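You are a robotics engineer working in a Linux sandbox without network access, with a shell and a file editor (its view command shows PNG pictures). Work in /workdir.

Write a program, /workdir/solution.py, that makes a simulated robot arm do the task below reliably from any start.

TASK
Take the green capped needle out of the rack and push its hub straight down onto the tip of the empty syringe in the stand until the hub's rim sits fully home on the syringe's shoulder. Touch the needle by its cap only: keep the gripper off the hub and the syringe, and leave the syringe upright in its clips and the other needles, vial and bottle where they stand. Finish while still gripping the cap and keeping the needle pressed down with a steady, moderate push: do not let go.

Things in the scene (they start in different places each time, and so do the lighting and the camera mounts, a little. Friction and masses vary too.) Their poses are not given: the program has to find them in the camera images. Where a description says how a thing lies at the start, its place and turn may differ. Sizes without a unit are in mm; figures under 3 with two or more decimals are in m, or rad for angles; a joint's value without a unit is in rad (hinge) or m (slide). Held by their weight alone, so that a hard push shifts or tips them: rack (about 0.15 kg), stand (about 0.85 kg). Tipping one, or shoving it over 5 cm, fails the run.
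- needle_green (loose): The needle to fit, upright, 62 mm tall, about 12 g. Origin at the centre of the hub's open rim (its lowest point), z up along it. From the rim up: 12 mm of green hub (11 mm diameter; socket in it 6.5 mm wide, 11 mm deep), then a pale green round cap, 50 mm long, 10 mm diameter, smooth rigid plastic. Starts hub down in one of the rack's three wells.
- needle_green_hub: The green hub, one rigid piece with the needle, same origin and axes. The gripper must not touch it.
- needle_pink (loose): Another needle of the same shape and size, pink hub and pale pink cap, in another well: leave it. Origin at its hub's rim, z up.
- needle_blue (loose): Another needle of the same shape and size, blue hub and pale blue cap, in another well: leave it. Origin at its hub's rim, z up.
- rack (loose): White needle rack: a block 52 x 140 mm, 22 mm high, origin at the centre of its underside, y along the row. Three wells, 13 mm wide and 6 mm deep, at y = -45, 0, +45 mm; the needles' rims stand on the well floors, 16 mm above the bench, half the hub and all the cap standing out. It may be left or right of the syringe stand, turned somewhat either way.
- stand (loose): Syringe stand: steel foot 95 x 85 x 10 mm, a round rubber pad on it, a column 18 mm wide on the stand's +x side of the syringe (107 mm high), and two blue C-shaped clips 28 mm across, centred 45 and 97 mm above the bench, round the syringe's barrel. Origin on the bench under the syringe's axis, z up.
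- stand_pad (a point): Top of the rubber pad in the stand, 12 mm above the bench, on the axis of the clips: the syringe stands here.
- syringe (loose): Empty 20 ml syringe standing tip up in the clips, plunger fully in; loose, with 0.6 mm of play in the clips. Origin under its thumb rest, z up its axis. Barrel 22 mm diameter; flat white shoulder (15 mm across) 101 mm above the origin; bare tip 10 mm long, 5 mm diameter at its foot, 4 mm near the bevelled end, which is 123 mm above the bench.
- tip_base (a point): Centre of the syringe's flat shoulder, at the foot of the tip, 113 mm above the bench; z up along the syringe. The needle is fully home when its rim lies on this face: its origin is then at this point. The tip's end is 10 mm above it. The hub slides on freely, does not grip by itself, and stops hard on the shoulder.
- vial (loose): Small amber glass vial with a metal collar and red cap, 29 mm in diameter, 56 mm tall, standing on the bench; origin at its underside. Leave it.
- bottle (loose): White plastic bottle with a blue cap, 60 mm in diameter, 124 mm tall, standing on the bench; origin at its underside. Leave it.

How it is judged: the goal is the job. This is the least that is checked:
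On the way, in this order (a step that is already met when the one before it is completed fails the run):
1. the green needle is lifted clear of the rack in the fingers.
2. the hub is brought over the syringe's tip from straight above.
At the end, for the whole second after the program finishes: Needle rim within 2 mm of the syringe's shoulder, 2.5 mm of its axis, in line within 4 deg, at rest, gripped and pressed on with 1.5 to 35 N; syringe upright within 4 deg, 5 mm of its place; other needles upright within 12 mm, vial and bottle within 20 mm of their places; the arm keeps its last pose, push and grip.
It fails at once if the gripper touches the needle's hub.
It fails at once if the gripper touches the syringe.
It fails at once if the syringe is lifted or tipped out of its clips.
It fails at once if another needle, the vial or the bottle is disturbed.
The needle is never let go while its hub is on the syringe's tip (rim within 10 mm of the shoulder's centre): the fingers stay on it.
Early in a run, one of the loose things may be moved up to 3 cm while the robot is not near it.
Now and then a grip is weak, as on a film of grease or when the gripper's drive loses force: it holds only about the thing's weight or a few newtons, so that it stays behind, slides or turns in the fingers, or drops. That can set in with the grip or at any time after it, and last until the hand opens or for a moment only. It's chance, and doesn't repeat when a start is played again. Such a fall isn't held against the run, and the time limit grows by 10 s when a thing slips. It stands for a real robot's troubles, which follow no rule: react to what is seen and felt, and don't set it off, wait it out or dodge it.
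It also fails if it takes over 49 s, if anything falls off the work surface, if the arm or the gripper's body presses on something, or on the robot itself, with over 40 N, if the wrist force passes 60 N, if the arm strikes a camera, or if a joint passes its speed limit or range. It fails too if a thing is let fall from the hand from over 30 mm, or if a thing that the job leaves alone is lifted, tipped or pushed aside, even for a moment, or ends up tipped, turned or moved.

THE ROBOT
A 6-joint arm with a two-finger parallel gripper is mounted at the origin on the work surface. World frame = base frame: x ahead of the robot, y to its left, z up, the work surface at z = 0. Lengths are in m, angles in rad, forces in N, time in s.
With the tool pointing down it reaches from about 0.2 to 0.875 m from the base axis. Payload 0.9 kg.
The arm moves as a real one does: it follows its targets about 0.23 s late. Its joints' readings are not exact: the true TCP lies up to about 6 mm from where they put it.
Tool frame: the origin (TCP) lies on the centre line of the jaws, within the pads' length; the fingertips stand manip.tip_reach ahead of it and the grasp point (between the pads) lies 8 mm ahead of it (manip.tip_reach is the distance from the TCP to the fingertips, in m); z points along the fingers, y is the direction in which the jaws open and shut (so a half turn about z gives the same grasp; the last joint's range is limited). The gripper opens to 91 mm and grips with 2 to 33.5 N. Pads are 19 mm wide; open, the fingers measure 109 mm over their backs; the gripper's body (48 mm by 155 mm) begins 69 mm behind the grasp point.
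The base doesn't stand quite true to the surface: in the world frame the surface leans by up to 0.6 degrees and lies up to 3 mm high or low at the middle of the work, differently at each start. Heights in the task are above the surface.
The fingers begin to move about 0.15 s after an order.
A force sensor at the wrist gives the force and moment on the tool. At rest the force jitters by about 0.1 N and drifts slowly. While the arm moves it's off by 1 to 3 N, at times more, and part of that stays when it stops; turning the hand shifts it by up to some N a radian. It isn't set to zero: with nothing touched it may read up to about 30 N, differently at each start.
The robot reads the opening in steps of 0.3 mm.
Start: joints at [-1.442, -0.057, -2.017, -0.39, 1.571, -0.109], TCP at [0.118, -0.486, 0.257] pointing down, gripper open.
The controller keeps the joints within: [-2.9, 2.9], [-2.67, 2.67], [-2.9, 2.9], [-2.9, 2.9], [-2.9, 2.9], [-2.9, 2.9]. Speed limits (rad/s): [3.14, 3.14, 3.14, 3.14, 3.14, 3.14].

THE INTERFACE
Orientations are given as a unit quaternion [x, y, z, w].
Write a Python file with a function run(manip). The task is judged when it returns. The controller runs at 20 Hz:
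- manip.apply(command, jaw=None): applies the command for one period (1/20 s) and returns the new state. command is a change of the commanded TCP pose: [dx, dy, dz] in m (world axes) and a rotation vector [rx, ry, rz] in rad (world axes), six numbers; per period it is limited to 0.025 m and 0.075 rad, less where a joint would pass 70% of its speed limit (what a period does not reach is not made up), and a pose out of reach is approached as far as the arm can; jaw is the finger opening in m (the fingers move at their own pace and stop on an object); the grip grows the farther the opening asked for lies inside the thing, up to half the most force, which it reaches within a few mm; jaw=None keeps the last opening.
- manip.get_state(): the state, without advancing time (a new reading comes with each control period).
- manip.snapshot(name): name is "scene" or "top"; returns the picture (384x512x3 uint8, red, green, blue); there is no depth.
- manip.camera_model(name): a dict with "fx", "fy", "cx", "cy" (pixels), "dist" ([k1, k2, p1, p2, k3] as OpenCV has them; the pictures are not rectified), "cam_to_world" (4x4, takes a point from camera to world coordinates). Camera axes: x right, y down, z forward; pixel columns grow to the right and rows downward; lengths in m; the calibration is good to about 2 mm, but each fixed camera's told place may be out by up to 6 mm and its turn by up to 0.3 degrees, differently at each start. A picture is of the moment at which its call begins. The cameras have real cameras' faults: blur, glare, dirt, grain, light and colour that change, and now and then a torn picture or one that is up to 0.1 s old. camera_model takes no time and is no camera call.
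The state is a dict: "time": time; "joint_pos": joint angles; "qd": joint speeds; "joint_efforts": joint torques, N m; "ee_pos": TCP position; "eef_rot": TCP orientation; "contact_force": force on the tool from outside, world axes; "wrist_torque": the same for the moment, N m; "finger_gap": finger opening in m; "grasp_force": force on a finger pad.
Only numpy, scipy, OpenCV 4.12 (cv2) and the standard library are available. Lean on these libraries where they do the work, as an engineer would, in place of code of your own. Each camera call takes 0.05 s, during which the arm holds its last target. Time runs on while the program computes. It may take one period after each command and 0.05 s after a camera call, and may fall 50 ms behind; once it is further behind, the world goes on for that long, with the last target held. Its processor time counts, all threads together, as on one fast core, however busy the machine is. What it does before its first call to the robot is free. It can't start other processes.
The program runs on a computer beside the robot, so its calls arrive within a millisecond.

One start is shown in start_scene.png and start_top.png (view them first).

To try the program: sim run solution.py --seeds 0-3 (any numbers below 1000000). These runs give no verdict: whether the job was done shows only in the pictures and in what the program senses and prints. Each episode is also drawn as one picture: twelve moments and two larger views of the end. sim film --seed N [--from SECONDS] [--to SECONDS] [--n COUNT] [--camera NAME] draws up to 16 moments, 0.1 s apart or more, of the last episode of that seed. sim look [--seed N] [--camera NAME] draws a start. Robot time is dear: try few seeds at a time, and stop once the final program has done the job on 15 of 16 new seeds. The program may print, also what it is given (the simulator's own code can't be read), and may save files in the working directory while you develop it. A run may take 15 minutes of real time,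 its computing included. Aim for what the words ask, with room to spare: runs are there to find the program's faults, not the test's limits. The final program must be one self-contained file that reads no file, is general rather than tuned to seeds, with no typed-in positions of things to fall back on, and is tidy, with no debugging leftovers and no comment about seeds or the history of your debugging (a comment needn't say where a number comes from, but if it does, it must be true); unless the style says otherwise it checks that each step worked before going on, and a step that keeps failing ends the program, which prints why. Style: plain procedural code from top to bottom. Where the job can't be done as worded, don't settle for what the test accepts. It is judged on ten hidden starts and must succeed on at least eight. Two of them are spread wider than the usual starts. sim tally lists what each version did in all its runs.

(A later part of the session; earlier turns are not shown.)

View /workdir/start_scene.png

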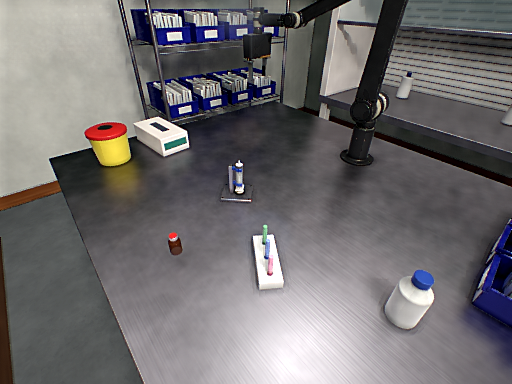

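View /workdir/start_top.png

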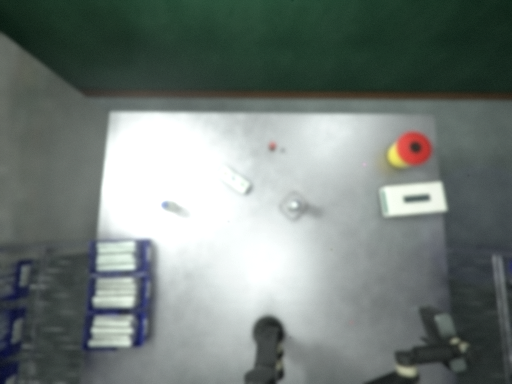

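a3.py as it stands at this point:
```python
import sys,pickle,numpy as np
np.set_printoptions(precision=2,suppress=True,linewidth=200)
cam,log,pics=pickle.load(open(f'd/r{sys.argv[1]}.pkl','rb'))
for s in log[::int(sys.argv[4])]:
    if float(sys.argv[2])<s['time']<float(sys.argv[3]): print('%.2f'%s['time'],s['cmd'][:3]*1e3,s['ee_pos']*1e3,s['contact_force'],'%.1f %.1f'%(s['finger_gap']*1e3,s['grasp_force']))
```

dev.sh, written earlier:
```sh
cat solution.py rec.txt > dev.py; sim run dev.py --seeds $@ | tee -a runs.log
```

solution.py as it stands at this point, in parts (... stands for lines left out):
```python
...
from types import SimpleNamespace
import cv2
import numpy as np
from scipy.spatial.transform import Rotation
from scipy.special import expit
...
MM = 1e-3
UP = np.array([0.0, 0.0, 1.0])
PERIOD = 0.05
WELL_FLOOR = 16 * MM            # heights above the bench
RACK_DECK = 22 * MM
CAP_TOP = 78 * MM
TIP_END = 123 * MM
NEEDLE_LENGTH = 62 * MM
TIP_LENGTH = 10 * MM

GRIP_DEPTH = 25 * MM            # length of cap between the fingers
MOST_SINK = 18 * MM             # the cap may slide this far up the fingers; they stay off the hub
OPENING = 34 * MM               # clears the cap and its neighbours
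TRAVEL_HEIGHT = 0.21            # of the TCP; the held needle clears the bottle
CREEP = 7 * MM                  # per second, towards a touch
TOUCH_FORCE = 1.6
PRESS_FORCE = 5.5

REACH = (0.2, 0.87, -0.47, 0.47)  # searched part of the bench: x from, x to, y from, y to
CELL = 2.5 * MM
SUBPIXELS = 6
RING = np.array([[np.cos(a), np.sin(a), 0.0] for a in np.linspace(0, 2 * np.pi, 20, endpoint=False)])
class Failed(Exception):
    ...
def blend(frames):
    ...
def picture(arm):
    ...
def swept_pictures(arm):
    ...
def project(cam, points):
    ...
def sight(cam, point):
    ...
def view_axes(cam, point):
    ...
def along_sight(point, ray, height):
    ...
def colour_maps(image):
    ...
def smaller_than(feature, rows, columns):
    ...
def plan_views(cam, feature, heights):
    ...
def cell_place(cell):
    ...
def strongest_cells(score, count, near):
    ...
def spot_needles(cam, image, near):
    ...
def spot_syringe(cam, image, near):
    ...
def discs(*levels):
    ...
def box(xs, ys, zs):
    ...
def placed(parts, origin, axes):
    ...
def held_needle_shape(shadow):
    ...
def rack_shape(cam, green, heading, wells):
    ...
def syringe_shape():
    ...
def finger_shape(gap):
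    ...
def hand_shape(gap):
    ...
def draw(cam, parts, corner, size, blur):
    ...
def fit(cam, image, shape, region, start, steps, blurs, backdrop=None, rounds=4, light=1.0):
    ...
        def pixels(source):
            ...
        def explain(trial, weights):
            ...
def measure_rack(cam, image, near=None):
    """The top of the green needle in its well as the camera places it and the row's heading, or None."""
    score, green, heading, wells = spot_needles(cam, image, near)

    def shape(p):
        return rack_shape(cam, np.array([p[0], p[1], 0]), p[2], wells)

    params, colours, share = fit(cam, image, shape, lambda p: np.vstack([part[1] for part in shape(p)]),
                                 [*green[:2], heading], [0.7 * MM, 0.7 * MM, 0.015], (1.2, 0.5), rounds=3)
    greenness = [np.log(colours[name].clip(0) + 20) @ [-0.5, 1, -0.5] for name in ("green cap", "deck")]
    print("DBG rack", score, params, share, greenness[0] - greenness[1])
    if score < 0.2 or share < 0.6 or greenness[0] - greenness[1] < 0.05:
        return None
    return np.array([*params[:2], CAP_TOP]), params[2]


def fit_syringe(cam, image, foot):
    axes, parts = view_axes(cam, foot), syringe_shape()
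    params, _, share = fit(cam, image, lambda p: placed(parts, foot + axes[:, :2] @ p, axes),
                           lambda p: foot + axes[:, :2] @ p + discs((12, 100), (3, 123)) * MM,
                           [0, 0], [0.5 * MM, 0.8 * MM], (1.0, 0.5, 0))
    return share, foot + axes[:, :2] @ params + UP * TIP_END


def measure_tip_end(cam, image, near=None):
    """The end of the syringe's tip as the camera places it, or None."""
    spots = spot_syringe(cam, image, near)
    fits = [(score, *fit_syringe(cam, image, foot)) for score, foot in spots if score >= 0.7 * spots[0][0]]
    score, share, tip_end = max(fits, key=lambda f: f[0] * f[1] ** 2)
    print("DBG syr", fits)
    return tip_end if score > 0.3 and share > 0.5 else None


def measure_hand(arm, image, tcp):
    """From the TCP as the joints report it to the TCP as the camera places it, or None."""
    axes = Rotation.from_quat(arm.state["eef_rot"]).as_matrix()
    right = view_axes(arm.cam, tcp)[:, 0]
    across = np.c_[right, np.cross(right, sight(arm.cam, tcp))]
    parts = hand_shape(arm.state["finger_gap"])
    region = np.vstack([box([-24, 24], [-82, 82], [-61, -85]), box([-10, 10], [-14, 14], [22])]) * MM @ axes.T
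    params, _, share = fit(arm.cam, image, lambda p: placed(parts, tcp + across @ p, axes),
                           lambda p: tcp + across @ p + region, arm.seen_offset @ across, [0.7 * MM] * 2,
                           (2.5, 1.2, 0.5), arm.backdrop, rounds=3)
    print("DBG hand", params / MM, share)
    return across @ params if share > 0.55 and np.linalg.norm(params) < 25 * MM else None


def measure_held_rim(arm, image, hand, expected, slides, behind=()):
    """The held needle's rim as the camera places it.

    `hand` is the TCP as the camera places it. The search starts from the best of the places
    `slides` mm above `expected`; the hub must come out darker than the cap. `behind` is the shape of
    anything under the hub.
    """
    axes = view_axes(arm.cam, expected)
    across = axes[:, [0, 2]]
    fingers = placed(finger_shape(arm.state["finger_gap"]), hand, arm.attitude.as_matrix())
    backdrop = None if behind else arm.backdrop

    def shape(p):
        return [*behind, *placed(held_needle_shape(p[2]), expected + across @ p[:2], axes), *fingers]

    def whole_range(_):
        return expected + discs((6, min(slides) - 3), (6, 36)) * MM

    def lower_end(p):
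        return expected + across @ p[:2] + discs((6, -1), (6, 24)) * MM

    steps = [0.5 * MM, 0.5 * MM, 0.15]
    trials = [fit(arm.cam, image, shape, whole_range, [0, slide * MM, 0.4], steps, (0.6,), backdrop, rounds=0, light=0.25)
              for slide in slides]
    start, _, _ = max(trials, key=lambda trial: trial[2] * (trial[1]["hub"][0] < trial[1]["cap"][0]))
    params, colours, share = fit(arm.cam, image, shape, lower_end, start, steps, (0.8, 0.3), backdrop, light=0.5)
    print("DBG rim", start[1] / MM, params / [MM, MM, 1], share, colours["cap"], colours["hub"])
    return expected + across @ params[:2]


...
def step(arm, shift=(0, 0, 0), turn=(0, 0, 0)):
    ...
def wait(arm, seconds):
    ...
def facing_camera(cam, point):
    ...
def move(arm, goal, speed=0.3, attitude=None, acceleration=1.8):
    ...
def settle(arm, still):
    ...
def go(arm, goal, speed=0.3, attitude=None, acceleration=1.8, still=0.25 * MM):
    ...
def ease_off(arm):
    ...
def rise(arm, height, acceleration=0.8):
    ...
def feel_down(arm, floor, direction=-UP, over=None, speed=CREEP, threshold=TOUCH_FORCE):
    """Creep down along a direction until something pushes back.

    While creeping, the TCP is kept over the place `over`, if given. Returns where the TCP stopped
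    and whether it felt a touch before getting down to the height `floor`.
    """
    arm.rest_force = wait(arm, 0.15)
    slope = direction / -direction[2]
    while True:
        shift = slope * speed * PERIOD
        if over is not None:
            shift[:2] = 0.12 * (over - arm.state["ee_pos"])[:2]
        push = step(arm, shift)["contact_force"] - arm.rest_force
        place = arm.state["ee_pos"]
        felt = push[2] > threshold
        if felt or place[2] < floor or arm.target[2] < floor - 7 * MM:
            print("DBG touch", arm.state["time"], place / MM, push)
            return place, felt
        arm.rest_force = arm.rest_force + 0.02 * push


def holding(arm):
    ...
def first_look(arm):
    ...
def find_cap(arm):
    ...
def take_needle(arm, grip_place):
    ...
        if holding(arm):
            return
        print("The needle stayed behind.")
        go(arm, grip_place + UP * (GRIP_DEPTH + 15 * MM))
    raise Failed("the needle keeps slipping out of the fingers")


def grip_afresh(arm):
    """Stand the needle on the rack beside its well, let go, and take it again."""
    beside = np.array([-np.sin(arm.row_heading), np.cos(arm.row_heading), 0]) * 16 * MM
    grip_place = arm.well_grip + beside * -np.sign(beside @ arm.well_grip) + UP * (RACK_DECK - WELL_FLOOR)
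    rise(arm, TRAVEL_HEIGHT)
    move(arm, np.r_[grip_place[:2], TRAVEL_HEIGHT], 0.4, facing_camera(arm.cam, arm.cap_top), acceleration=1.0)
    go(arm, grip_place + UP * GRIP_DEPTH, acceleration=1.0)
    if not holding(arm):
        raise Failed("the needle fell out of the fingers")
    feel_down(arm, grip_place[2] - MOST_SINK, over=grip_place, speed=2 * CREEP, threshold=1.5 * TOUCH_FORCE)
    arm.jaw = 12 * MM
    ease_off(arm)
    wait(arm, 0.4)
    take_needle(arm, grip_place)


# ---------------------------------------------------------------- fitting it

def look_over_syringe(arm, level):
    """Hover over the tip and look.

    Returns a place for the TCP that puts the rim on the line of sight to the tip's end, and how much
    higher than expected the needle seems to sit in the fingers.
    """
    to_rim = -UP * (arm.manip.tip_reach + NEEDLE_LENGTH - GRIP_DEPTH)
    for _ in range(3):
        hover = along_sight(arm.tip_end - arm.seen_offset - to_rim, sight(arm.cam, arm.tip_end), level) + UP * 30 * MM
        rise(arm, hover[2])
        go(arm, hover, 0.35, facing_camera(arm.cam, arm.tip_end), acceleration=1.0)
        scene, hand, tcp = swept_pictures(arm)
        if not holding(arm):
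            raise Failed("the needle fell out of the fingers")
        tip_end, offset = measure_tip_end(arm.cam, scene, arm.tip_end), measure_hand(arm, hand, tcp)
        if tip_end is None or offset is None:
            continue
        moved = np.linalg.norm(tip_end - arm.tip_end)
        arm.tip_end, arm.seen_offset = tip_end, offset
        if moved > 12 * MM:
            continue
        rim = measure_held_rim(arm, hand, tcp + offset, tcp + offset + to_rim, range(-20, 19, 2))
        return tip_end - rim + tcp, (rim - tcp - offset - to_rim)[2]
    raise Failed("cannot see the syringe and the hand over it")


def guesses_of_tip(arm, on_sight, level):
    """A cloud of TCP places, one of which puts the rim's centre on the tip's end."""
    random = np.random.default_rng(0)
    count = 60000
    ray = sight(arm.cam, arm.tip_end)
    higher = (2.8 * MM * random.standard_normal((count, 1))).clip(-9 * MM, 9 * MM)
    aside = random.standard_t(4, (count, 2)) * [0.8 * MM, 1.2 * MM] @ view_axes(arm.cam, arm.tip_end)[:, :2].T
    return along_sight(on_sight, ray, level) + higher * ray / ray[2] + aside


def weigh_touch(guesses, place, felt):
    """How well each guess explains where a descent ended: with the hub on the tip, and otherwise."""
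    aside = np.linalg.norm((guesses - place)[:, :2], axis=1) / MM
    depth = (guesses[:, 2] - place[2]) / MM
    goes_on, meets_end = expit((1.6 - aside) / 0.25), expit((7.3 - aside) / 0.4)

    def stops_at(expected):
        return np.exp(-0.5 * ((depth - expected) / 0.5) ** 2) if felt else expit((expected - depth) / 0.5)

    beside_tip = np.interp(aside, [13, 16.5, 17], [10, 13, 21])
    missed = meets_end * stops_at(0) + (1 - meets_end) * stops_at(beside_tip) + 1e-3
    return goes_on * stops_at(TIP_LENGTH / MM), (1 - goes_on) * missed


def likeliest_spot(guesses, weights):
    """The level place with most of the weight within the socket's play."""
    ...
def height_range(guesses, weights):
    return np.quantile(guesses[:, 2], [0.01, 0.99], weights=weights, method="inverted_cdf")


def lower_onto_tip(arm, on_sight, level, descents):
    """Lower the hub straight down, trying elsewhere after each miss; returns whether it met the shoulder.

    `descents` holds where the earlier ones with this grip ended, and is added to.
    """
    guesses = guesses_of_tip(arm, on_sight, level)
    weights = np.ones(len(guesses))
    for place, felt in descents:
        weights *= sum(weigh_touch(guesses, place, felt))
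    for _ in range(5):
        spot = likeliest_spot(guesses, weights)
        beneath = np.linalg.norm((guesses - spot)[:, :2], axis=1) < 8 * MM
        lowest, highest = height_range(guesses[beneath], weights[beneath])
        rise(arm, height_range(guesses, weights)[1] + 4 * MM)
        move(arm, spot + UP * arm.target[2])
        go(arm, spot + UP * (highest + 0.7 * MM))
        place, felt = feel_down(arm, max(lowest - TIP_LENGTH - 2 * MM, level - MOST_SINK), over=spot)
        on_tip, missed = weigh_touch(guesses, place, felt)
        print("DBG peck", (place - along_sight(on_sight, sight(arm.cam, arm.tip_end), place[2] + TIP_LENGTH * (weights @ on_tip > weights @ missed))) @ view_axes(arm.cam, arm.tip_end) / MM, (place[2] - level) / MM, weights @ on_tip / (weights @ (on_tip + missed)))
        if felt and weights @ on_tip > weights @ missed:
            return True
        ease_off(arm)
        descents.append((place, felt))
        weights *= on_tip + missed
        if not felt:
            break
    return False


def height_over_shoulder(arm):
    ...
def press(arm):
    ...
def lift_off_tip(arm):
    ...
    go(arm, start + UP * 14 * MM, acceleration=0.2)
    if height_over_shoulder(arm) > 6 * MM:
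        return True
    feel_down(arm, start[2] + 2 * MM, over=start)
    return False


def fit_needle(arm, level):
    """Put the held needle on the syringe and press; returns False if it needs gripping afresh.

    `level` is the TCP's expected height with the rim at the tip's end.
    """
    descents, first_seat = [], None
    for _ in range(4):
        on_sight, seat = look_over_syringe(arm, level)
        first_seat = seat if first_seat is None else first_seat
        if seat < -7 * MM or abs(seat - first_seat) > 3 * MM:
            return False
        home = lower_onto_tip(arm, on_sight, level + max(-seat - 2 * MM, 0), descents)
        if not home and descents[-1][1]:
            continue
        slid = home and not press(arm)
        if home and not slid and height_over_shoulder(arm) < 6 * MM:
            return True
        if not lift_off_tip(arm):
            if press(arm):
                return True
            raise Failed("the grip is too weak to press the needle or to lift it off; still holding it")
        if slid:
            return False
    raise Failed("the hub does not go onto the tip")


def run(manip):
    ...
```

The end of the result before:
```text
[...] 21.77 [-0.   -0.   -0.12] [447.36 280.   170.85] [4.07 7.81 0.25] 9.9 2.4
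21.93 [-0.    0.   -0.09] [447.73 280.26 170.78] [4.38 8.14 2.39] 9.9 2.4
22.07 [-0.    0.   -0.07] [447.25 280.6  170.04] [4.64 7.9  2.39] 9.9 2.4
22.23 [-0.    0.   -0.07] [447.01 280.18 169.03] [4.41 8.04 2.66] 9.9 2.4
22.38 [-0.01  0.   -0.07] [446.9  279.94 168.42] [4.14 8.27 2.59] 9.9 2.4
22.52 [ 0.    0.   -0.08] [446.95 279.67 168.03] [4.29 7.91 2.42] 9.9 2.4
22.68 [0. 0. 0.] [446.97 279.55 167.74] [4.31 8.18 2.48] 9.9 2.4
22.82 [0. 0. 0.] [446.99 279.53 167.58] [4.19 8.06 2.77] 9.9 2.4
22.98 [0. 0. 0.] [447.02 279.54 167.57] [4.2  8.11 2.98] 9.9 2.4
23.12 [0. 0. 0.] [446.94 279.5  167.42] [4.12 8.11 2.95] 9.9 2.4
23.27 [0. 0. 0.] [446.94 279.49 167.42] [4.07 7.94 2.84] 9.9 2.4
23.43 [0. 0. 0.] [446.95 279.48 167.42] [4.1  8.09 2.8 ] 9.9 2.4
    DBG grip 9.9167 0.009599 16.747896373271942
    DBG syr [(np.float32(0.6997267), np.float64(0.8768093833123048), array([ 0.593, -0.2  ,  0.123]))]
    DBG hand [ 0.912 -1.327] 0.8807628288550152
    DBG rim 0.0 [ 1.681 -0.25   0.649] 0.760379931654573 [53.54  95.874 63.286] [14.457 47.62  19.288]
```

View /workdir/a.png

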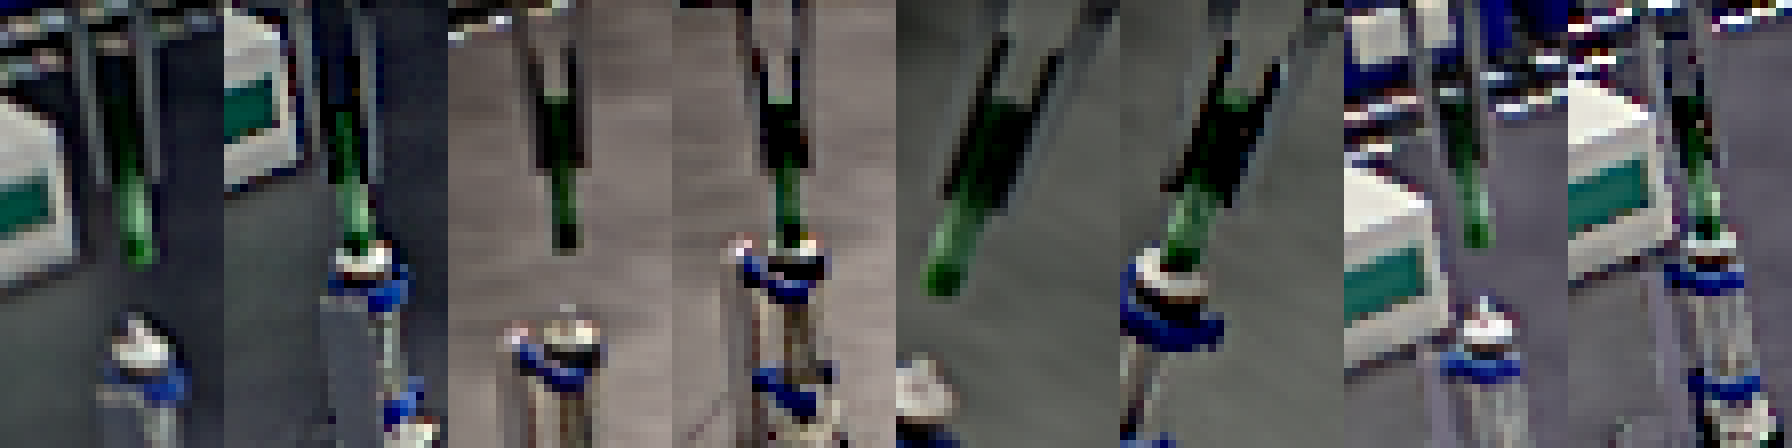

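```bash
cd /workdir; WEAK="(0,0.011,1.3)" sh dev.sh 13; WEAK="(3,0.0098,99); PRESS_FORCE=12" sh dev.sh 14
```

```text
seed 13: ran (16.52 s, 0.38 s of it while the program computed)
  peaks (forces smoothed over 0.04 s; joint_speed as a share of its limit): {'wrist_N': 3.87, 'joint_speed': 0.34}
    DBG hand [2.962 2.157] 0.9392030572137688
    DBG touch 8.225 [573.345 -75.529  99.902] [-0.135  0.023  2.103]
    DBG grip 10.725 0.010592 0.0
    Stopped: the needle fell out of the fingers
    TAG 94756_278
1 run
seed 14: ran (49.12 s, 0.97 s of it while the program computed)
  peaks (forces smoothed over 0.04 s; joint_speed as a share of its limit): {'wrist_N': 12.92, 'joint_speed': 0.31}
    DBG hand [ 1.572 -4.527] 0.9699835447434739
    DBG touch 8.175 [ 533.351 -299.881  101.305] [0.08  0.394 1.724]
    DBG grip 10.925 0.009599 16.716611087322235
    DBG hand [-0.12  -1.814] 0.9654696831966622
    DBG rim 0.0 [-0.142 -0.388  0.678] 0.7740327503104655 [127.764 180.738 113.893] [ 58.203 108.328  48.703]
    DBG touch 18.325 [509.804  98.274 180.608] [-0.426 -0.381  1.761]
    DBG peck [-0.338 -4.166  0.   ] -2.6971028026532284 0.0001393098799127204
    DBG touch 21.975 [507.111  95.86  170.859] [ 0.139 -0.029  2.294]
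    DBG peck [ -0.465  -0.194 -10.   ] -12.445714192518524 0.9913686332970489
    DBG press 23.825 [-0.216  0.003  5.021] 5.747943882790805 5.789160069298562
    DBG press 24.725 [-0.361 -0.066  5.815] 5.725534215134009 5.79500302589205
    DBG rim 14.0 [ 0.176 14.486  0.914] 0.7394069657408167 [102.311 144.604  88.687] [51.616 96.854 45.562]
    The needle slid in the fingers.
    DBG touch 32.1 [ 519.127 -306.348   77.979] [-1.008  0.337  3.628]
    DBG grip 34.1 0.009599 16.744075119495392
    DBG hand [-0.135 -1.733] 0.9648007019102474
    DBG rim 0.0 [-0.004  0.133  0.798] 0.7673667854789555 [123.692 175.245 110.269] [ 63.734 111.469  48.064]
    DBG touch 41.4917 [510.511  98.561 180.823] [-0.312  0.429  1.707]
    DBG peck [-0.351 -3.763  0.   ] -2.4824560408371608 9.924833989205934e-05
    DBG touch 45.0917 [507.968  96.493 171.073] [-0.18   0.302  2.154]
    DBG peck [ -0.309  -0.129 -10.   ] -12.232245672868903 0.9905626497009601
    DBG press 47.4417 [-3.864 -0.588 12.096] 12.337214461712117 12.357034819541141
    DBG rim 0.0 [ 0.208 -0.411  0.718] 0.830841991791083 [112.189 159.465  99.731] [54.026 86.606 47.614]
    The needle is home and pressed on with 12.4 N.
    TAG 93673_901
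1 run
```

View /workdir/pics/film_20_14.png

```bash
cd /workdir; ls -t pics | head -3; python3 a3.py 94756_278 10.5 13.3 3;  python3 a3.py 93673_901 28.5 34.5 3; sim tally | tail -4
```

```text
The path /workdir/pics/film_20_14.png does not exist. Please provide a valid path.
```

```text
film_32_14.png
film_31_13.png
film_30_12.png
10.62 [0. 0. 0.] [573.09 -75.55  74.77] [ 2.8  12.62  4.74] 9.6 16.7
10.78 [-0.    0.    0.58] [573.08 -75.55  74.77] [ 2.81 12.65  4.4 ] 10.9 0.0
10.93 [-0.    0.    3.63] [572.95 -75.52  74.7 ] [ 2.75 12.61  4.97] 10.9 0.0
11.07 [-0.    0.    5.84] [571.57 -75.2   78.54] [ 1.95 13.24  4.24] 10.9 0.0
11.22 [-0.    0.    7.23] [572.28 -75.36  91.76] [ 3.76 12.91  3.86] 10.9 0.0
11.38 [-0.    0.    7.78] [572.97 -75.52 110.43] [ 3.76 11.05  4.11] 10.9 0.0
11.53 [ 0.  -0.   7.5] [573.18 -75.57 131.85] [ 1.97 13.42  4.38] 10.9 0.0
11.68 [ 0.  -0.   6.4] [573.31 -75.6  154.36] [ 2.34 11.45  3.41] 10.9 0.0
11.82 [ 0.   -0.    4.46] [573.34 -75.61 175.58] [ 2.91 12.92  3.49] 10.9 0.0
11.97 [ 0.   -0.    1.69] [573.3 -75.6 193. ] [ 3.06 11.56  3.21] 10.9 0.0
12.12 [0.   0.   0.92] [573.23 -75.58 204.07] [ 3.11 12.9   4.76] 1.0 0.0
12.28 [0. 0. 0.] [573.01 -75.53 208.85] [ 2.59 12.6   4.39] 0.3 0.0
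12.43 [0.91 3.17 0.  ] [572.98 -75.52 210.74] [ 2.55 12.75  4.38] 0.3 0.0
12.57 [2.25 8.58 0.  ] [573.7  -73.92 211.7 ] [ 3.28 11.78  4.38] 0.3 0.0
12.72 [ 2.77 12.68  0.  ] [578.04 -58.76 213.03] [ 1.99 13.25  4.69] 0.3 0.0
12.88 [ 2.46 15.47  0.  ] [585.01 -30.93 213.15] [ 2.72 12.06  4.54] 0.3 0.0
13.03 [ 1.48 16.99  0.  ] [592.93   7.75 213.22] [1.66 9.87 5.71] 0.3 0.0
13.18 [ 0.14 17.29  0.  ] [599.53  54.01 213.26] [ 1.7  10.8   3.86] 0.3 0.0
28.55 [ 0.   -0.   -7.77] [ 519.93 -303.8   207.93] [ 4.76  3.58 -1.98] 9.9 2.4
28.70 [ 0.   -0.   -9.58] [ 519.97 -305.95  194.18] [ 4.71  3.73 -0.78] 9.9 2.4
28.85 [-0.    0.   -8.67] [ 519.79 -306.29  170.48] [ 5.8   3.6  -1.34] 9.9 2.4
29.00 [-0.    0.   -5.06] [ 519.66 -306.31  144.12] [ 3.02  3.5  -2.  ] 9.9 2.4
29.15 [0. 0. 0.] [ 519.28 -306.07  122.29] [ 4.86  4.01 -1.7 ] 9.9 2.4
29.30 [0. 0. 0.] [ 519.04 -305.99  111.64] [ 5.52  3.47 -2.45] 9.9 2.4
29.45 [0. 0. 0.] [ 519.04 -306.14  108.7 ] [ 5.08  3.65 -1.91] 9.9 2.4
29.60 [0. 0. 0.] [ 518.95 -306.17  107.82] [ 5.07  3.87 -1.5 ] 9.9 2.4
29.75 [0. 0. 0.] [ 518.85 -306.14  107.47] [ 5.18  3.93 -1.69] 9.9 2.4
29.90 [-0.    0.01 -0.7 ] [ 518.82 -306.13  107.16] [ 4.98  3.72 -1.74] 9.9 2.4
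30.05 [ 0.   0.  -0.7] [ 518.77 -306.09  105.78] [ 5.27  4.22 -2.09] 9.9 2.4
30.20 [ 0.01 -0.   -0.7 ] [ 518.72 -306.06  103.84] [ 5.14  3.92 -1.67] 9.9 2.4
30.35 [ 0.01 -0.   -0.7 ] [ 518.72 -306.06  101.79] [ 5.07  4.4  -2.16] 9.9 2.4
30.50 [ 0.01 -0.   -0.7 ] [ 518.74 -306.08   99.71] [ 4.98  3.58 -1.81] 9.9 2.4
30.65 [ 0.01  0.   -0.7 ] [ 518.77 -306.1    97.62] [ 5.43  3.62 -1.77] 9.9 2.4
30.80 [ 0.   0.  -0.7] [ 518.79 -306.1    95.53] [ 5.52  3.52 -2.06] 9.9 2.4
30.95 [ 0.   0.  -0.7] [ 518.8  -306.11   93.43] [ 5.45  4.07 -1.64] 9.9 2.4
31.10 [ 0.   0.  -0.7] [ 518.8  -306.11   91.33] [ 4.94  3.87 -1.67] 9.9 2.4
31.25 [ 0.   0.  -0.7] [ 518.8  -306.11   89.23] [ 5.18  4.47 -2.09] 9.9 2.4
31.40 [ 0.   0.  -0.7] [ 518.8  -306.11   87.14] [ 5.07  4.13 -1.92] 9.9 2.4
31.55 [ 0.   0.  -0.7] [ 518.8  -306.1    85.03] [ 4.86  4.21 -1.81] 9.9 2.4
31.70 [ 0.   0.  -0.7] [ 518.79 -306.1    82.93] [ 5.52  4.31 -1.49] 9.9 2.4
31.85 [ 0.   0.  -0.7] [ 518.79 -306.1    80.83] [ 5.03  4.47 -2.38] 9.9 2.4
32.00 [ 0.   0.  -0.7] [ 518.79 -306.1    78.74] [ 5.25  4.28 -2.39] 9.9 2.4
32.15 [0.   0.   4.37] [ 519.41 -306.56   77.9 ] [3.84 4.7  3.16] 9.9 3.1
32.30 [0. 0. 0.] [ 518.87 -306.16   77.03] [ 4.96  4.43 -2.39] 11.3 0.0
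32.45 [0. 0. 0.] [ 518.38 -305.8    76.57] [ 4.89  4.44 -1.95] 11.9 0.0
32.60 [-0.11 -0.07  0.  ] [ 518.26 -305.72   76.86] [ 5.    4.08 -1.79] 11.9 0.0
32.75 [0. 0. 0.] [ 518.35 -305.77   77.6 ] [ 4.83  4.29 -2.11] 15.2 0.0
32.90 [ 0.   -0.    0.91] [ 518.4  -305.82   78.05] [ 5.15  4.03 -2.07] 31.8 0.0
33.05 [0. 0. 0.] [ 518.24 -305.71   78.85] [ 5.43  4.4  -2.26] 33.8 0.0
33.20 [0. 0. 0.] [ 518.51 -305.9    81.  ] [ 5.27  4.12 -2.16] 34.1 0.0
33.35 [0. 0. 0.] [ 518.64 -305.98   81.83] [ 4.99  4.1  -2.32] 34.1 0.0
33.50 [0. 0. 0.] [ 518.68 -306.02   82.04] [ 5.15  4.17 -2.15] 34.1 0.0
33.65 [0. 0. 0.] [ 518.71 -306.04   82.11] [ 5.17  3.92 -2.09] 17.9 0.0
33.80 [0. 0. 0.] [ 518.73 -306.05   82.14] [ 5.02  3.81 -2.11] 12.2 0.0
33.95 [0. 0. 0.] [ 518.74 -306.06   82.17] [ 5.08  3.94 -2.13] 9.6 16.7
34.10 [0. 0. 0.] [ 518.74 -306.06   82.16] [ 4.95  4.02 -1.96] 9.6 16.7
34.25 [ 0.   -0.    2.75] [ 518.65 -306.     82.25] [ 5.05  4.04 -2.56] 9.6 16.7
34.40 [ 0.   -0.    5.25] [ 518.52 -305.9    85.58] [ 6.14  3.09 -2.1 ] 9.6 16.7
version 7, dev.py: 1 runs, on seeds 12; peak wrist force 5 N, highest fall 0 mm, largest shift of a thing to be left alone 1 mm
version 8, dev.py: 1 runs, on seeds 13; peak wrist force 4 N, highest fall 0 mm, largest shift of a thing to be left alone 0 mm
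version 9, dev.py: 1 runs, on seeds 14; peak wrist force 13 N, highest fall 0 mm, largest shift of a thing to be left alone 2 mm
The program as it stands hasn't run.
```

```bash
cd /workdir; python3 - <<'E'
import re
s=open('solution.py').read()
def sub(a,b):
    global s
    assert s.count(a)==1,a
    s=s.replace(a,b)
def between(a,b,new):
    global s
    i=s.index(a);j=s.index(b,i) if b else len(s)
    s=s[:i]+new+s[j:]
s=re.sub(r'\n *print\("DBG.*','',s)
between("    params, colours, share = fit(cam, image, shape, lambda p: np.vstack","def fit_syringe",'''    params, _, share = fit(cam, image, shape, lambda p: np.vstack([part[1] for part in shape(p)]),
                           [*green[:2], heading], [0.7 * MM, 0.7 * MM, 0.015], (1.2, 0.5), rounds=3)
    return (np.array([*params[:2], CAP_TOP]), params[2]) if score > 0.2 and share > 0.55 else None


''')
sub("score > 0.3 and share > 0.5 else","score > 0.25 and share > 0.45 else")
sub("share > 0.55 and np.linalg","share > 0.5 and np.linalg")
sub("params, colours, share = fit(arm.cam, image, shape, lower_end","params, _, _ = fit(arm.cam, image, shape, lower_end")
sub("TOUCH_FORCE = 1.6","TOUCH_FORCE = 1.3               # in two readings running")
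sub("    slope = direction / -direction[2]\n","    slope, push = direction / -direction[2], 0.0\n")
sub("""        push = step(arm, shift)["contact_force"] - arm.rest_force
        place = arm.state["ee_pos"]
        felt = push[2] > threshold
""","""        change = step(arm, shift)["contact_force"] - arm.rest_force
        place, felt, push = arm.state["ee_pos"], min(push, change[2]) > threshold, change[2]
""")
sub("arm.rest_force + 0.02 * push","arm.rest_force + 0.02 * change")
between("def grip_afresh","# ---------------------------------------------------------------- fitting it",'''def take_from_well(arm):
    arm.well_grip = find_cap(arm) - UP * GRIP_DEPTH
    take_needle(arm, arm.well_grip)


def grip_afresh(arm):
    """Stand the needle on the rack beside its well, let go, and take it again."""
    beside = np.array([-np.sin(arm.row_heading), np.cos(arm.row_heading), 0]) * 16 * MM
    grip_place = arm.well_grip + beside * -np.sign(beside @ arm.well_grip) + UP * (RACK_DECK - WELL_FLOOR)
    rise(arm, TRAVEL_HEIGHT)
    move(arm, np.r_[grip_place[:2], TRAVEL_HEIGHT], 0.4, facing_camera(arm.cam, arm.cap_top), acceleration=1.0)
    go(arm, grip_place + UP * GRIP_DEPTH, acceleration=1.0)
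    if not holding(arm):
        raise Failed("the needle fell out of the fingers on the way back to the rack")
    feel_down(arm, grip_place[2] - MOST_SINK, over=grip_place, speed=2 * CREEP, threshold=1.5 * TOUCH_FORCE)
    arm.jaw = 12 * MM
    ease_off(arm)
    wait(arm, 0.4)
    take_needle(arm, grip_place)


''')
sub("""    higher than expected the needle seems to sit in the fingers.
""","""    higher than expected the needle seems to sit in the fingers; or None if the fingers are empty.
""")
sub("""            raise Failed("the needle fell out of the fingers")
        tip_end""","""            return None
        tip_end""")
between("def fit_needle",None,'''def fit_needle(arm):
    """Put the held needle on the syringe and press; returns False if it slid or was lost."""
    level = arm.well_grip[2] + TIP_END - WELL_FLOOR     # of the TCP, with the rim at the tip's end
    descents, first_seat = [], None
    for _ in range(4):
        seen = look_over_syringe(arm, level)
        if seen is None:
            return False
        on_sight, seat = seen
        first_seat = seat if first_seat is None else first_seat
        if seat < -7 * MM or abs(seat - first_seat) > 3 * MM:
            return False

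        home = lower_onto_tip(arm, on_sight, level + max(-seat - 2 * MM, 0), descents)
        if not home and descents[-1][1]:
            continue
        slid = home and not press(arm)
        if home and not slid and height_over_shoulder(arm) < 6 * MM:
            return True

        if not lift_off_tip(arm):
            if press(arm):
                return True
            raise Failed("the grip is too weak to press the needle or to lift it off; still holding it")
        if slid:
            return False
    raise Failed("the hub does not go onto the tip")


def run(manip):
    state = manip.get_state()
    arm = SimpleNamespace(manip=manip, cam=manip.camera_model("scene"), state=state, jaw=0.0,
                          target=state["ee_pos"].copy(), attitude=Rotation.from_quat(state["eef_rot"]),
                          seen_offset=np.zeros(3))
    try:
        first_look(arm)
        take_from_well(arm)
        retakes = 0
        while not fit_needle(arm):
            retakes += 1
            if retakes > 2:
                raise Failed("the needle keeps slipping")
            if holding(arm):
                print("The needle slid in the fingers: gripping it afresh.")
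                grip_afresh(arm)
            else:
                print("The fingers are empty: looking for the needle in the rack.")
                take_from_well(arm)
        push = arm.state["contact_force"] - arm.rest_force
        print("The needle is home: %.1f N down, %.1f N sideways." % (push[2], np.hypot(*push[:2])))
    except Failed as reason:
        print("Stopped:", reason)
''')
sub("""        if felt and weights @ on_tip > weights @ missed:
            return True
""","""        home = felt and weights @ on_tip > weights @ missed
        print("Descent ended %+.1f mm from the tip's expected end: %s."
              % ((place[2] - level) / MM, "on the shoulder" if home else "a miss" if felt else "nothing felt"))
        if home:
            return True
""")
sub('''"""A cloud of TCP places, one of which puts the rim's centre on the tip's end."""''','''"""Samples of where the TCP must be for the rim's centre to meet the tip's end."""''')
sub('''    return np.quantile(guesses[:, 2]''','''    """The heights between which nearly all of the weight lies."""
    return np.quantile(guesses[:, 2]''')
sub("""    beside_tip = np.interp(aside, [13, 16.5, 17], [10, 13, 21])
""","""    beside_tip = np.interp(aside, [13, 16.5, 17], [10, 13, 21])     # shoulder, its slope, the clip
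""")
sub("TRAVEL_HEIGHT = 0.21 ","TRAVEL_HEIGHT = 0.21 ")
open('solution.py','w').write(s)
E
awk 'length>120' solution.py; python3 -m pyflakes solution.py 2>&1 | head; sed -n '/- motion/,$p' solution.py; WEAK="(0,0.011,0.8)" sh dev.sh 15
```

```text
            + [("lip", box([-21, 21], [-74, 74], [-64, -72])), ("body", (corners[:, None] + RING * 17.5).reshape(-1, 3))])
    lighting need not be known. `light` is how much brightness counts beside hue. Returns the parameters, the colours and the share explained.
    trials = [fit(arm.cam, image, shape, whole_range, [0, slide * MM, 0.4], steps, (0.6,), backdrop, rounds=0, light=0.25)
# ---------------------------------------------------------------- motion

def step(arm, shift=(0, 0, 0), turn=(0, 0, 0)):
    """One control period."""
    arm.state = arm.manip.apply(np.r_[shift, turn], arm.jaw)
    arm.target = arm.target + shift
    arm.attitude = Rotation.from_rotvec(turn) * arm.attitude
    return arm.state


def wait(arm, seconds):
    """Hold the target; returns the mean force over that time."""
    return np.mean([step(arm)["contact_force"] for _ in range(round(seconds / PERIOD))], axis=0)


def facing_camera(cam, point):
    """Hand pointing down with the jaws across the view, so that the needle shows between them."""
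    right, away, _ = view_axes(cam, point).T
    return Rotation.from_matrix(np.c_[-away, -right, -UP])


def move(arm, goal, speed=0.3, attitude=None, acceleration=1.8):
    """Send the target to a goal, with at most this speed and acceleration, in an arc round the base."""
    start, shift = arm.target, goal - arm.target
    turn = np.zeros(3) if attitude is None else (attitude * arm.attitude.inv()).as_rotvec()
    distance = np.linalg.norm(shift)
    duration = max(1.5 * distance / speed, 1.5 * np.linalg.norm(turn) / 1.3,
                   np.sqrt(6 * distance / acceleration), PERIOD)
    middle = (start + goal) / 2 * [1, 1, 0]
    bow = middle * ((np.hypot(*start[:2]) + np.hypot(*goal[:2])) / 2 / np.linalg.norm(middle) - 1)
    t = np.linspace(0, 1, int(np.ceil(duration / PERIOD)) + 1)
    done = 3 * t ** 2 - 2 * t ** 3
    for along, outward in zip(np.diff(done), np.diff(4 * done * (1 - done))):
        step(arm, shift * along + bow * outward, turn * along)


def settle(arm, still):
    """Wait for the arm to catch up, until it moves by less than `still` in a period."""
    for count in range(30):
        before = arm.state["ee_pos"]
        if np.linalg.norm(step(arm)["ee_pos"] - before) < still and count >= 3:
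            break


def go(arm, goal, speed=0.3, attitude=None, acceleration=1.8, still=0.25 * MM):
    move(arm, goal, speed, attitude, acceleration)
    settle(arm, still)


def ease_off(arm):
    """Drop the lead that the target has gained on the arm while creeping down."""
    step(arm, UP * max(arm.state["ee_pos"][2] + 0.8 * MM - arm.target[2], 0))


def rise(arm, height, acceleration=0.8):
    """Go straight up to a height, if below it, until the arm is nearly there."""
    slack = max(2.5 * MM, 0.15 * (height - arm.target[2]))
    if height > arm.target[2]:
        move(arm, np.r_[arm.target[:2], height], 0.25, acceleration=acceleration)
    for _ in range(20):
        if arm.state["ee_pos"][2] > height - slack:
            break
        step(arm)


def feel_down(arm, floor, direction=-UP, over=None, speed=CREEP, threshold=TOUCH_FORCE):
    """Creep down along a direction until something pushes back.

    While creeping, the TCP is kept over the place `over`, if given. Returns where the TCP stopped
    and whether it felt a touch before getting down to the height `floor`.
    """
    arm.rest_force = wait(arm, 0.15)
    slope, push = direction / -direction[2], 0.0
    while True:
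        shift = slope * speed * PERIOD
        if over is not None:
            shift[:2] = 0.12 * (over - arm.state["ee_pos"])[:2]
        change = step(arm, shift)["contact_force"] - arm.rest_force
        place, felt, push = arm.state["ee_pos"], min(push, change[2]) > threshold, change[2]
        if felt or place[2] < floor or arm.target[2] < floor - 7 * MM:
            return place, felt
        arm.rest_force = arm.rest_force + 0.02 * change


def holding(arm):
    return arm.state["finger_gap"] > 6 * MM


# ---------------------------------------------------------------- taking the needle

def first_look(arm):
    """Locate the needle and the syringe, and keep the picture as the scene without the hand."""
    for _ in range(4):
        arm.backdrop = picture(arm)
        rack, arm.tip_end = measure_rack(arm.cam, arm.backdrop), measure_tip_end(arm.cam, arm.backdrop)
        if rack is not None and arm.tip_end is not None:
            arm.cap_top, arm.row_heading = rack
            return
    raise Failed("cannot find " + ("the green needle" if rack is None else "the syringe"))


def find_cap(arm):
    """Touch the top of the green cap with the shut fingertips; returns the TCP's place there.

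    The fingertips come down the camera's line of sight, so they meet the cap at its middle.
    """
    reach = UP * arm.manip.tip_reach
    level = CAP_TOP + reach[2]
    arm.jaw = 0.0
    move(arm, np.r_[arm.cap_top[:2], TRAVEL_HEIGHT], 0.5, facing_camera(arm.cam, arm.cap_top))
    for _ in range(3):
        go(arm, arm.cap_top - arm.seen_offset + reach + UP * 42 * MM, still=0.06 * MM)
        arm.target = arm.state["ee_pos"]
        scene, hand, tcp = swept_pictures(arm)
        rack, offset = measure_rack(arm.cam, scene, arm.cap_top), measure_hand(arm, hand, tcp)
        if rack is None or offset is None:
            trouble = "cannot see " + ("the green needle in its well" if rack is None else "the hand")
            continue
        (arm.cap_top, arm.row_heading), arm.seen_offset = rack, offset
        ray = sight(arm.cam, arm.cap_top)
        on_sight = arm.cap_top - offset + reach
        go(arm, along_sight(on_sight, ray, level + 11 * MM))
        touch, felt = feel_down(arm, level - 11 * MM, ray, speed=0.8 * CREEP)
        ease_off(arm)
        rise(arm, touch[2] + 5 * MM if felt else level + 30 * MM)
        if felt:
            return along_sight(on_sight, ray, touch[2])
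        trouble = "cannot feel the top of the cap"
    raise Failed(trouble)


def take_needle(arm, grip_place):
    """Grip the standing needle with the TCP at this place and lift it; try again if it stays behind."""
    for _ in range(3):
        arm.jaw = OPENING
        move(arm, np.r_[grip_place[:2], arm.target[2]])
        wait(arm, 0.25)
        go(arm, grip_place, 0.1)
        arm.jaw = 12 * MM
        wait(arm, 0.3)
        arm.jaw = 0.0
        wait(arm, 0.45)
        if not holding(arm):
            raise Failed("the needle is not standing where it was")
        rise(arm, TRAVEL_HEIGHT, acceleration=0.5)
        if holding(arm):
            return
        print("The needle stayed behind.")
        go(arm, grip_place + UP * (GRIP_DEPTH + 15 * MM))
    raise Failed("the needle keeps slipping out of the fingers")


def take_from_well(arm):
    arm.well_grip = find_cap(arm) - UP * GRIP_DEPTH
    take_needle(arm, arm.well_grip)


def grip_afresh(arm):
    """Stand the needle on the rack beside its well, let go, and take it again."""
    beside = np.array([-np.sin(arm.row_heading), np.cos(arm.row_heading), 0]) * 16 * MM
    grip_place = arm.well_grip + beside * -np.sign(beside @ arm.well_grip) + UP * (RACK_DECK - WELL_FLOOR)
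    rise(arm, TRAVEL_HEIGHT)
    move(arm, np.r_[grip_place[:2], TRAVEL_HEIGHT], 0.4, facing_camera(arm.cam, arm.cap_top), acceleration=1.0)
    go(arm, grip_place + UP * GRIP_DEPTH, acceleration=1.0)
    if not holding(arm):
        raise Failed("the needle fell out of the fingers on the way back to the rack")
    feel_down(arm, grip_place[2] - MOST_SINK, over=grip_place, speed=2 * CREEP, threshold=1.5 * TOUCH_FORCE)
    arm.jaw = 12 * MM
    ease_off(arm)
    wait(arm, 0.4)
    take_needle(arm, grip_place)


# ---------------------------------------------------------------- fitting it

def look_over_syringe(arm, level):
    """Hover over the tip and look.

    Returns a place for the TCP that puts the rim on the line of sight to the tip's end, and how much
    higher than expected the needle seems to sit in the fingers; or None if the fingers are empty.
    """
    to_rim = -UP * (arm.manip.tip_reach + NEEDLE_LENGTH - GRIP_DEPTH)
    for _ in range(3):
        hover = along_sight(arm.tip_end - arm.seen_offset - to_rim, sight(arm.cam, arm.tip_end), level) + UP * 30 * MM
        rise(arm, hover[2])
        go(arm, hover, 0.35, facing_camera(arm.cam, arm.tip_end), acceleration=1.0)
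        scene, hand, tcp = swept_pictures(arm)
        if not holding(arm):
            return None
        tip_end, offset = measure_tip_end(arm.cam, scene, arm.tip_end), measure_hand(arm, hand, tcp)
        if tip_end is None or offset is None:
            continue
        moved = np.linalg.norm(tip_end - arm.tip_end)
        arm.tip_end, arm.seen_offset = tip_end, offset
        if moved > 12 * MM:
            continue
        rim = measure_held_rim(arm, hand, tcp + offset, tcp + offset + to_rim, range(-20, 19, 2))
        return tip_end - rim + tcp, (rim - tcp - offset - to_rim)[2]
    raise Failed("cannot see the syringe and the hand over it")


def guesses_of_tip(arm, on_sight, level):
    """Samples of where the TCP must be for the rim's centre to meet the tip's end."""
    random = np.random.default_rng(0)
    count = 60000
    ray = sight(arm.cam, arm.tip_end)
    higher = (2.8 * MM * random.standard_normal((count, 1))).clip(-9 * MM, 9 * MM)
    aside = random.standard_t(4, (count, 2)) * [0.8 * MM, 1.2 * MM] @ view_axes(arm.cam, arm.tip_end)[:, :2].T
    return along_sight(on_sight, ray, level) + higher * ray / ray[2] + aside


def weigh_touch(guesses, place, felt):
    """How well each guess explains where a descent ended: with the hub on the tip, and otherwise."""
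    aside = np.linalg.norm((guesses - place)[:, :2], axis=1) / MM
    depth = (guesses[:, 2] - place[2]) / MM
    goes_on, meets_end = expit((1.6 - aside) / 0.25), expit((7.3 - aside) / 0.4)

    def stops_at(expected):
        return np.exp(-0.5 * ((depth - expected) / 0.5) ** 2) if felt else expit((expected - depth) / 0.5)

    beside_tip = np.interp(aside, [13, 16.5, 17], [10, 13, 21])     # shoulder, its slope, the clip
    missed = meets_end * stops_at(0) + (1 - meets_end) * stops_at(beside_tip) + 1e-3
    return goes_on * stops_at(TIP_LENGTH / MM), (1 - goes_on) * missed


def likeliest_spot(guesses, weights):
    """The level place with most of the weight within the socket's play."""
    centre = np.average(guesses[:, :2], axis=0, weights=weights)
    edges = np.arange(-12, 12.01, 0.25) * MM
    density = np.histogram2d(*(guesses[:, :2] - centre).T, [edges, edges], weights=weights)[0]
    cell = np.unravel_index(cv2.GaussianBlur(density, (0, 0), 3.5).argmax(), density.shape)
    return np.r_[centre + edges[list(cell)] + 0.125 * MM, 0]


def height_range(guesses, weights):
    """The heights between which nearly all of the weight lies."""
    return np.quantile(guesses[:, 2], [0.01, 0.99], weights=weights, method="inverted_cdf")


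def lower_onto_tip(arm, on_sight, level, descents):
    """Lower the hub straight down, trying elsewhere after each miss; returns whether it met the shoulder.

    `descents` holds where the earlier ones with this grip ended, and is added to.
    """
    guesses = guesses_of_tip(arm, on_sight, level)
    weights = np.ones(len(guesses))
    for place, felt in descents:
        weights *= sum(weigh_touch(guesses, place, felt))
    for _ in range(5):
        spot = likeliest_spot(guesses, weights)
        beneath = np.linalg.norm((guesses - spot)[:, :2], axis=1) < 8 * MM
        lowest, highest = height_range(guesses[beneath], weights[beneath])
        rise(arm, height_range(guesses, weights)[1] + 4 * MM)
        move(arm, spot + UP * arm.target[2])
        go(arm, spot + UP * (highest + 0.7 * MM))
        place, felt = feel_down(arm, max(lowest - TIP_LENGTH - 2 * MM, level - MOST_SINK), over=spot)
        on_tip, missed = weigh_touch(guesses, place, felt)
        home = felt and weights @ on_tip > weights @ missed
        print("Descent ended %+.1f mm from the tip's expected end: %s."
              % ((place[2] - level) / MM, "on the shoulder" if home else "a miss" if felt else "nothing felt"))
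        if home:
            return True
        ease_off(arm)
        descents.append((place, felt))
        weights *= on_tip + missed
        if not felt:
            break
    return False


def height_over_shoulder(arm):
    """How far the rim is seen to be above the syringe's shoulder."""
    foot, shoulder = arm.tip_end - UP * TIP_END, arm.tip_end - UP * TIP_LENGTH
    syringe = [("white" if name in ("cone", "shoulder") else name, points)
               for name, points in syringe_shape() if not name.startswith("tip")]
    rim = measure_held_rim(arm, picture(arm), arm.state["ee_pos"] + arm.seen_offset, shoulder, range(-2, 17, 2),
                           placed(syringe, foot, view_axes(arm.cam, foot)))
    return (rim - shoulder)[2]


def press(arm):
    """Build up the push, giving way sideways; returns whether it holds with the arm still."""
    floor = arm.state["ee_pos"][2] - 3 * MM
    for _ in range(2):
        for _ in range(35):
            push = arm.state["contact_force"] - arm.rest_force
            if push[2] > PRESS_FORCE or arm.state["ee_pos"][2] < floor:
                break
            step(arm, np.r_[0.01 * push[:2], -0.06 - 0.015 * (PRESS_FORCE - push[2])] * MM)
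        wait(arm, 0.3)
        early, late = (wait(arm, 0.3)[2] - arm.rest_force[2] for _ in range(2))
        if late > 0.5 * PRESS_FORCE and late > 0.9 * early:
            return True
    return False


def lift_off_tip(arm):
    """Draw the hub off the tip, but never the fingers off the needle; returns whether it came."""
    start = arm.state["ee_pos"]
    ease_off(arm)
    go(arm, start + UP * 14 * MM, acceleration=0.2)
    if height_over_shoulder(arm) > 6 * MM:
        return True
    feel_down(arm, start[2] + 2 * MM, over=start)
    return False


def fit_needle(arm):
    """Put the held needle on the syringe and press; returns False if it slid or was lost."""
    level = arm.well_grip[2] + TIP_END - WELL_FLOOR     # of the TCP, with the rim at the tip's end
    descents, first_seat = [], None
    for _ in range(4):
        seen = look_over_syringe(arm, level)
        if seen is None:
            return False
        on_sight, seat = seen
        first_seat = seat if first_seat is None else first_seat
        if seat < -7 * MM or abs(seat - first_seat) > 3 * MM:
            return False

        home = lower_onto_tip(arm, on_sight, level + max(-seat - 2 * MM, 0), descents)
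        if not home and descents[-1][1]:
            continue
        slid = home and not press(arm)
        if home and not slid and height_over_shoulder(arm) < 6 * MM:
            return True

        if not lift_off_tip(arm):
            if press(arm):
                return True
            raise Failed("the grip is too weak to press the needle or to lift it off; still holding it")
        if slid:
            return False
    raise Failed("the hub does not go onto the tip")


def run(manip):
    state = manip.get_state()
    arm = SimpleNamespace(manip=manip, cam=manip.camera_model("scene"), state=state, jaw=0.0,
                          target=state["ee_pos"].copy(), attitude=Rotation.from_quat(state["eef_rot"]),
                          seen_offset=np.zeros(3))
    try:
        first_look(arm)
        take_from_well(arm)
        retakes = 0
        while not fit_needle(arm):
            retakes += 1
            if retakes > 2:
                raise Failed("the needle keeps slipping")
            if holding(arm):
                print("The needle slid in the fingers: gripping it afresh.")
                grip_afresh(arm)
            else:
                print("The fingers are empty: looking for the needle in the rack.")
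                take_from_well(arm)
        push = arm.state["contact_force"] - arm.rest_force
        print("The needle is home: %.1f N down, %.1f N sideways." % (push[2], np.hypot(*push[:2])))
    except Failed as reason:
        print("Stopped:", reason)
seed 15: ran (31.12 s, 0.53 s of it while the program computed)
  peaks (forces smoothed over 0.04 s; joint_speed as a share of its limit): {'wrist_N': 7.52, 'joint_speed': 0.32}
    The needle stayed behind.
    Descent ended -14.7 mm from the tip's expected end: a miss.
    Descent ended -14.6 mm from the tip's expected end: on the shoulder.
    The needle is home: 6.9 N down, 2.6 N sideways.
    TAG 92139_562
1 run
```

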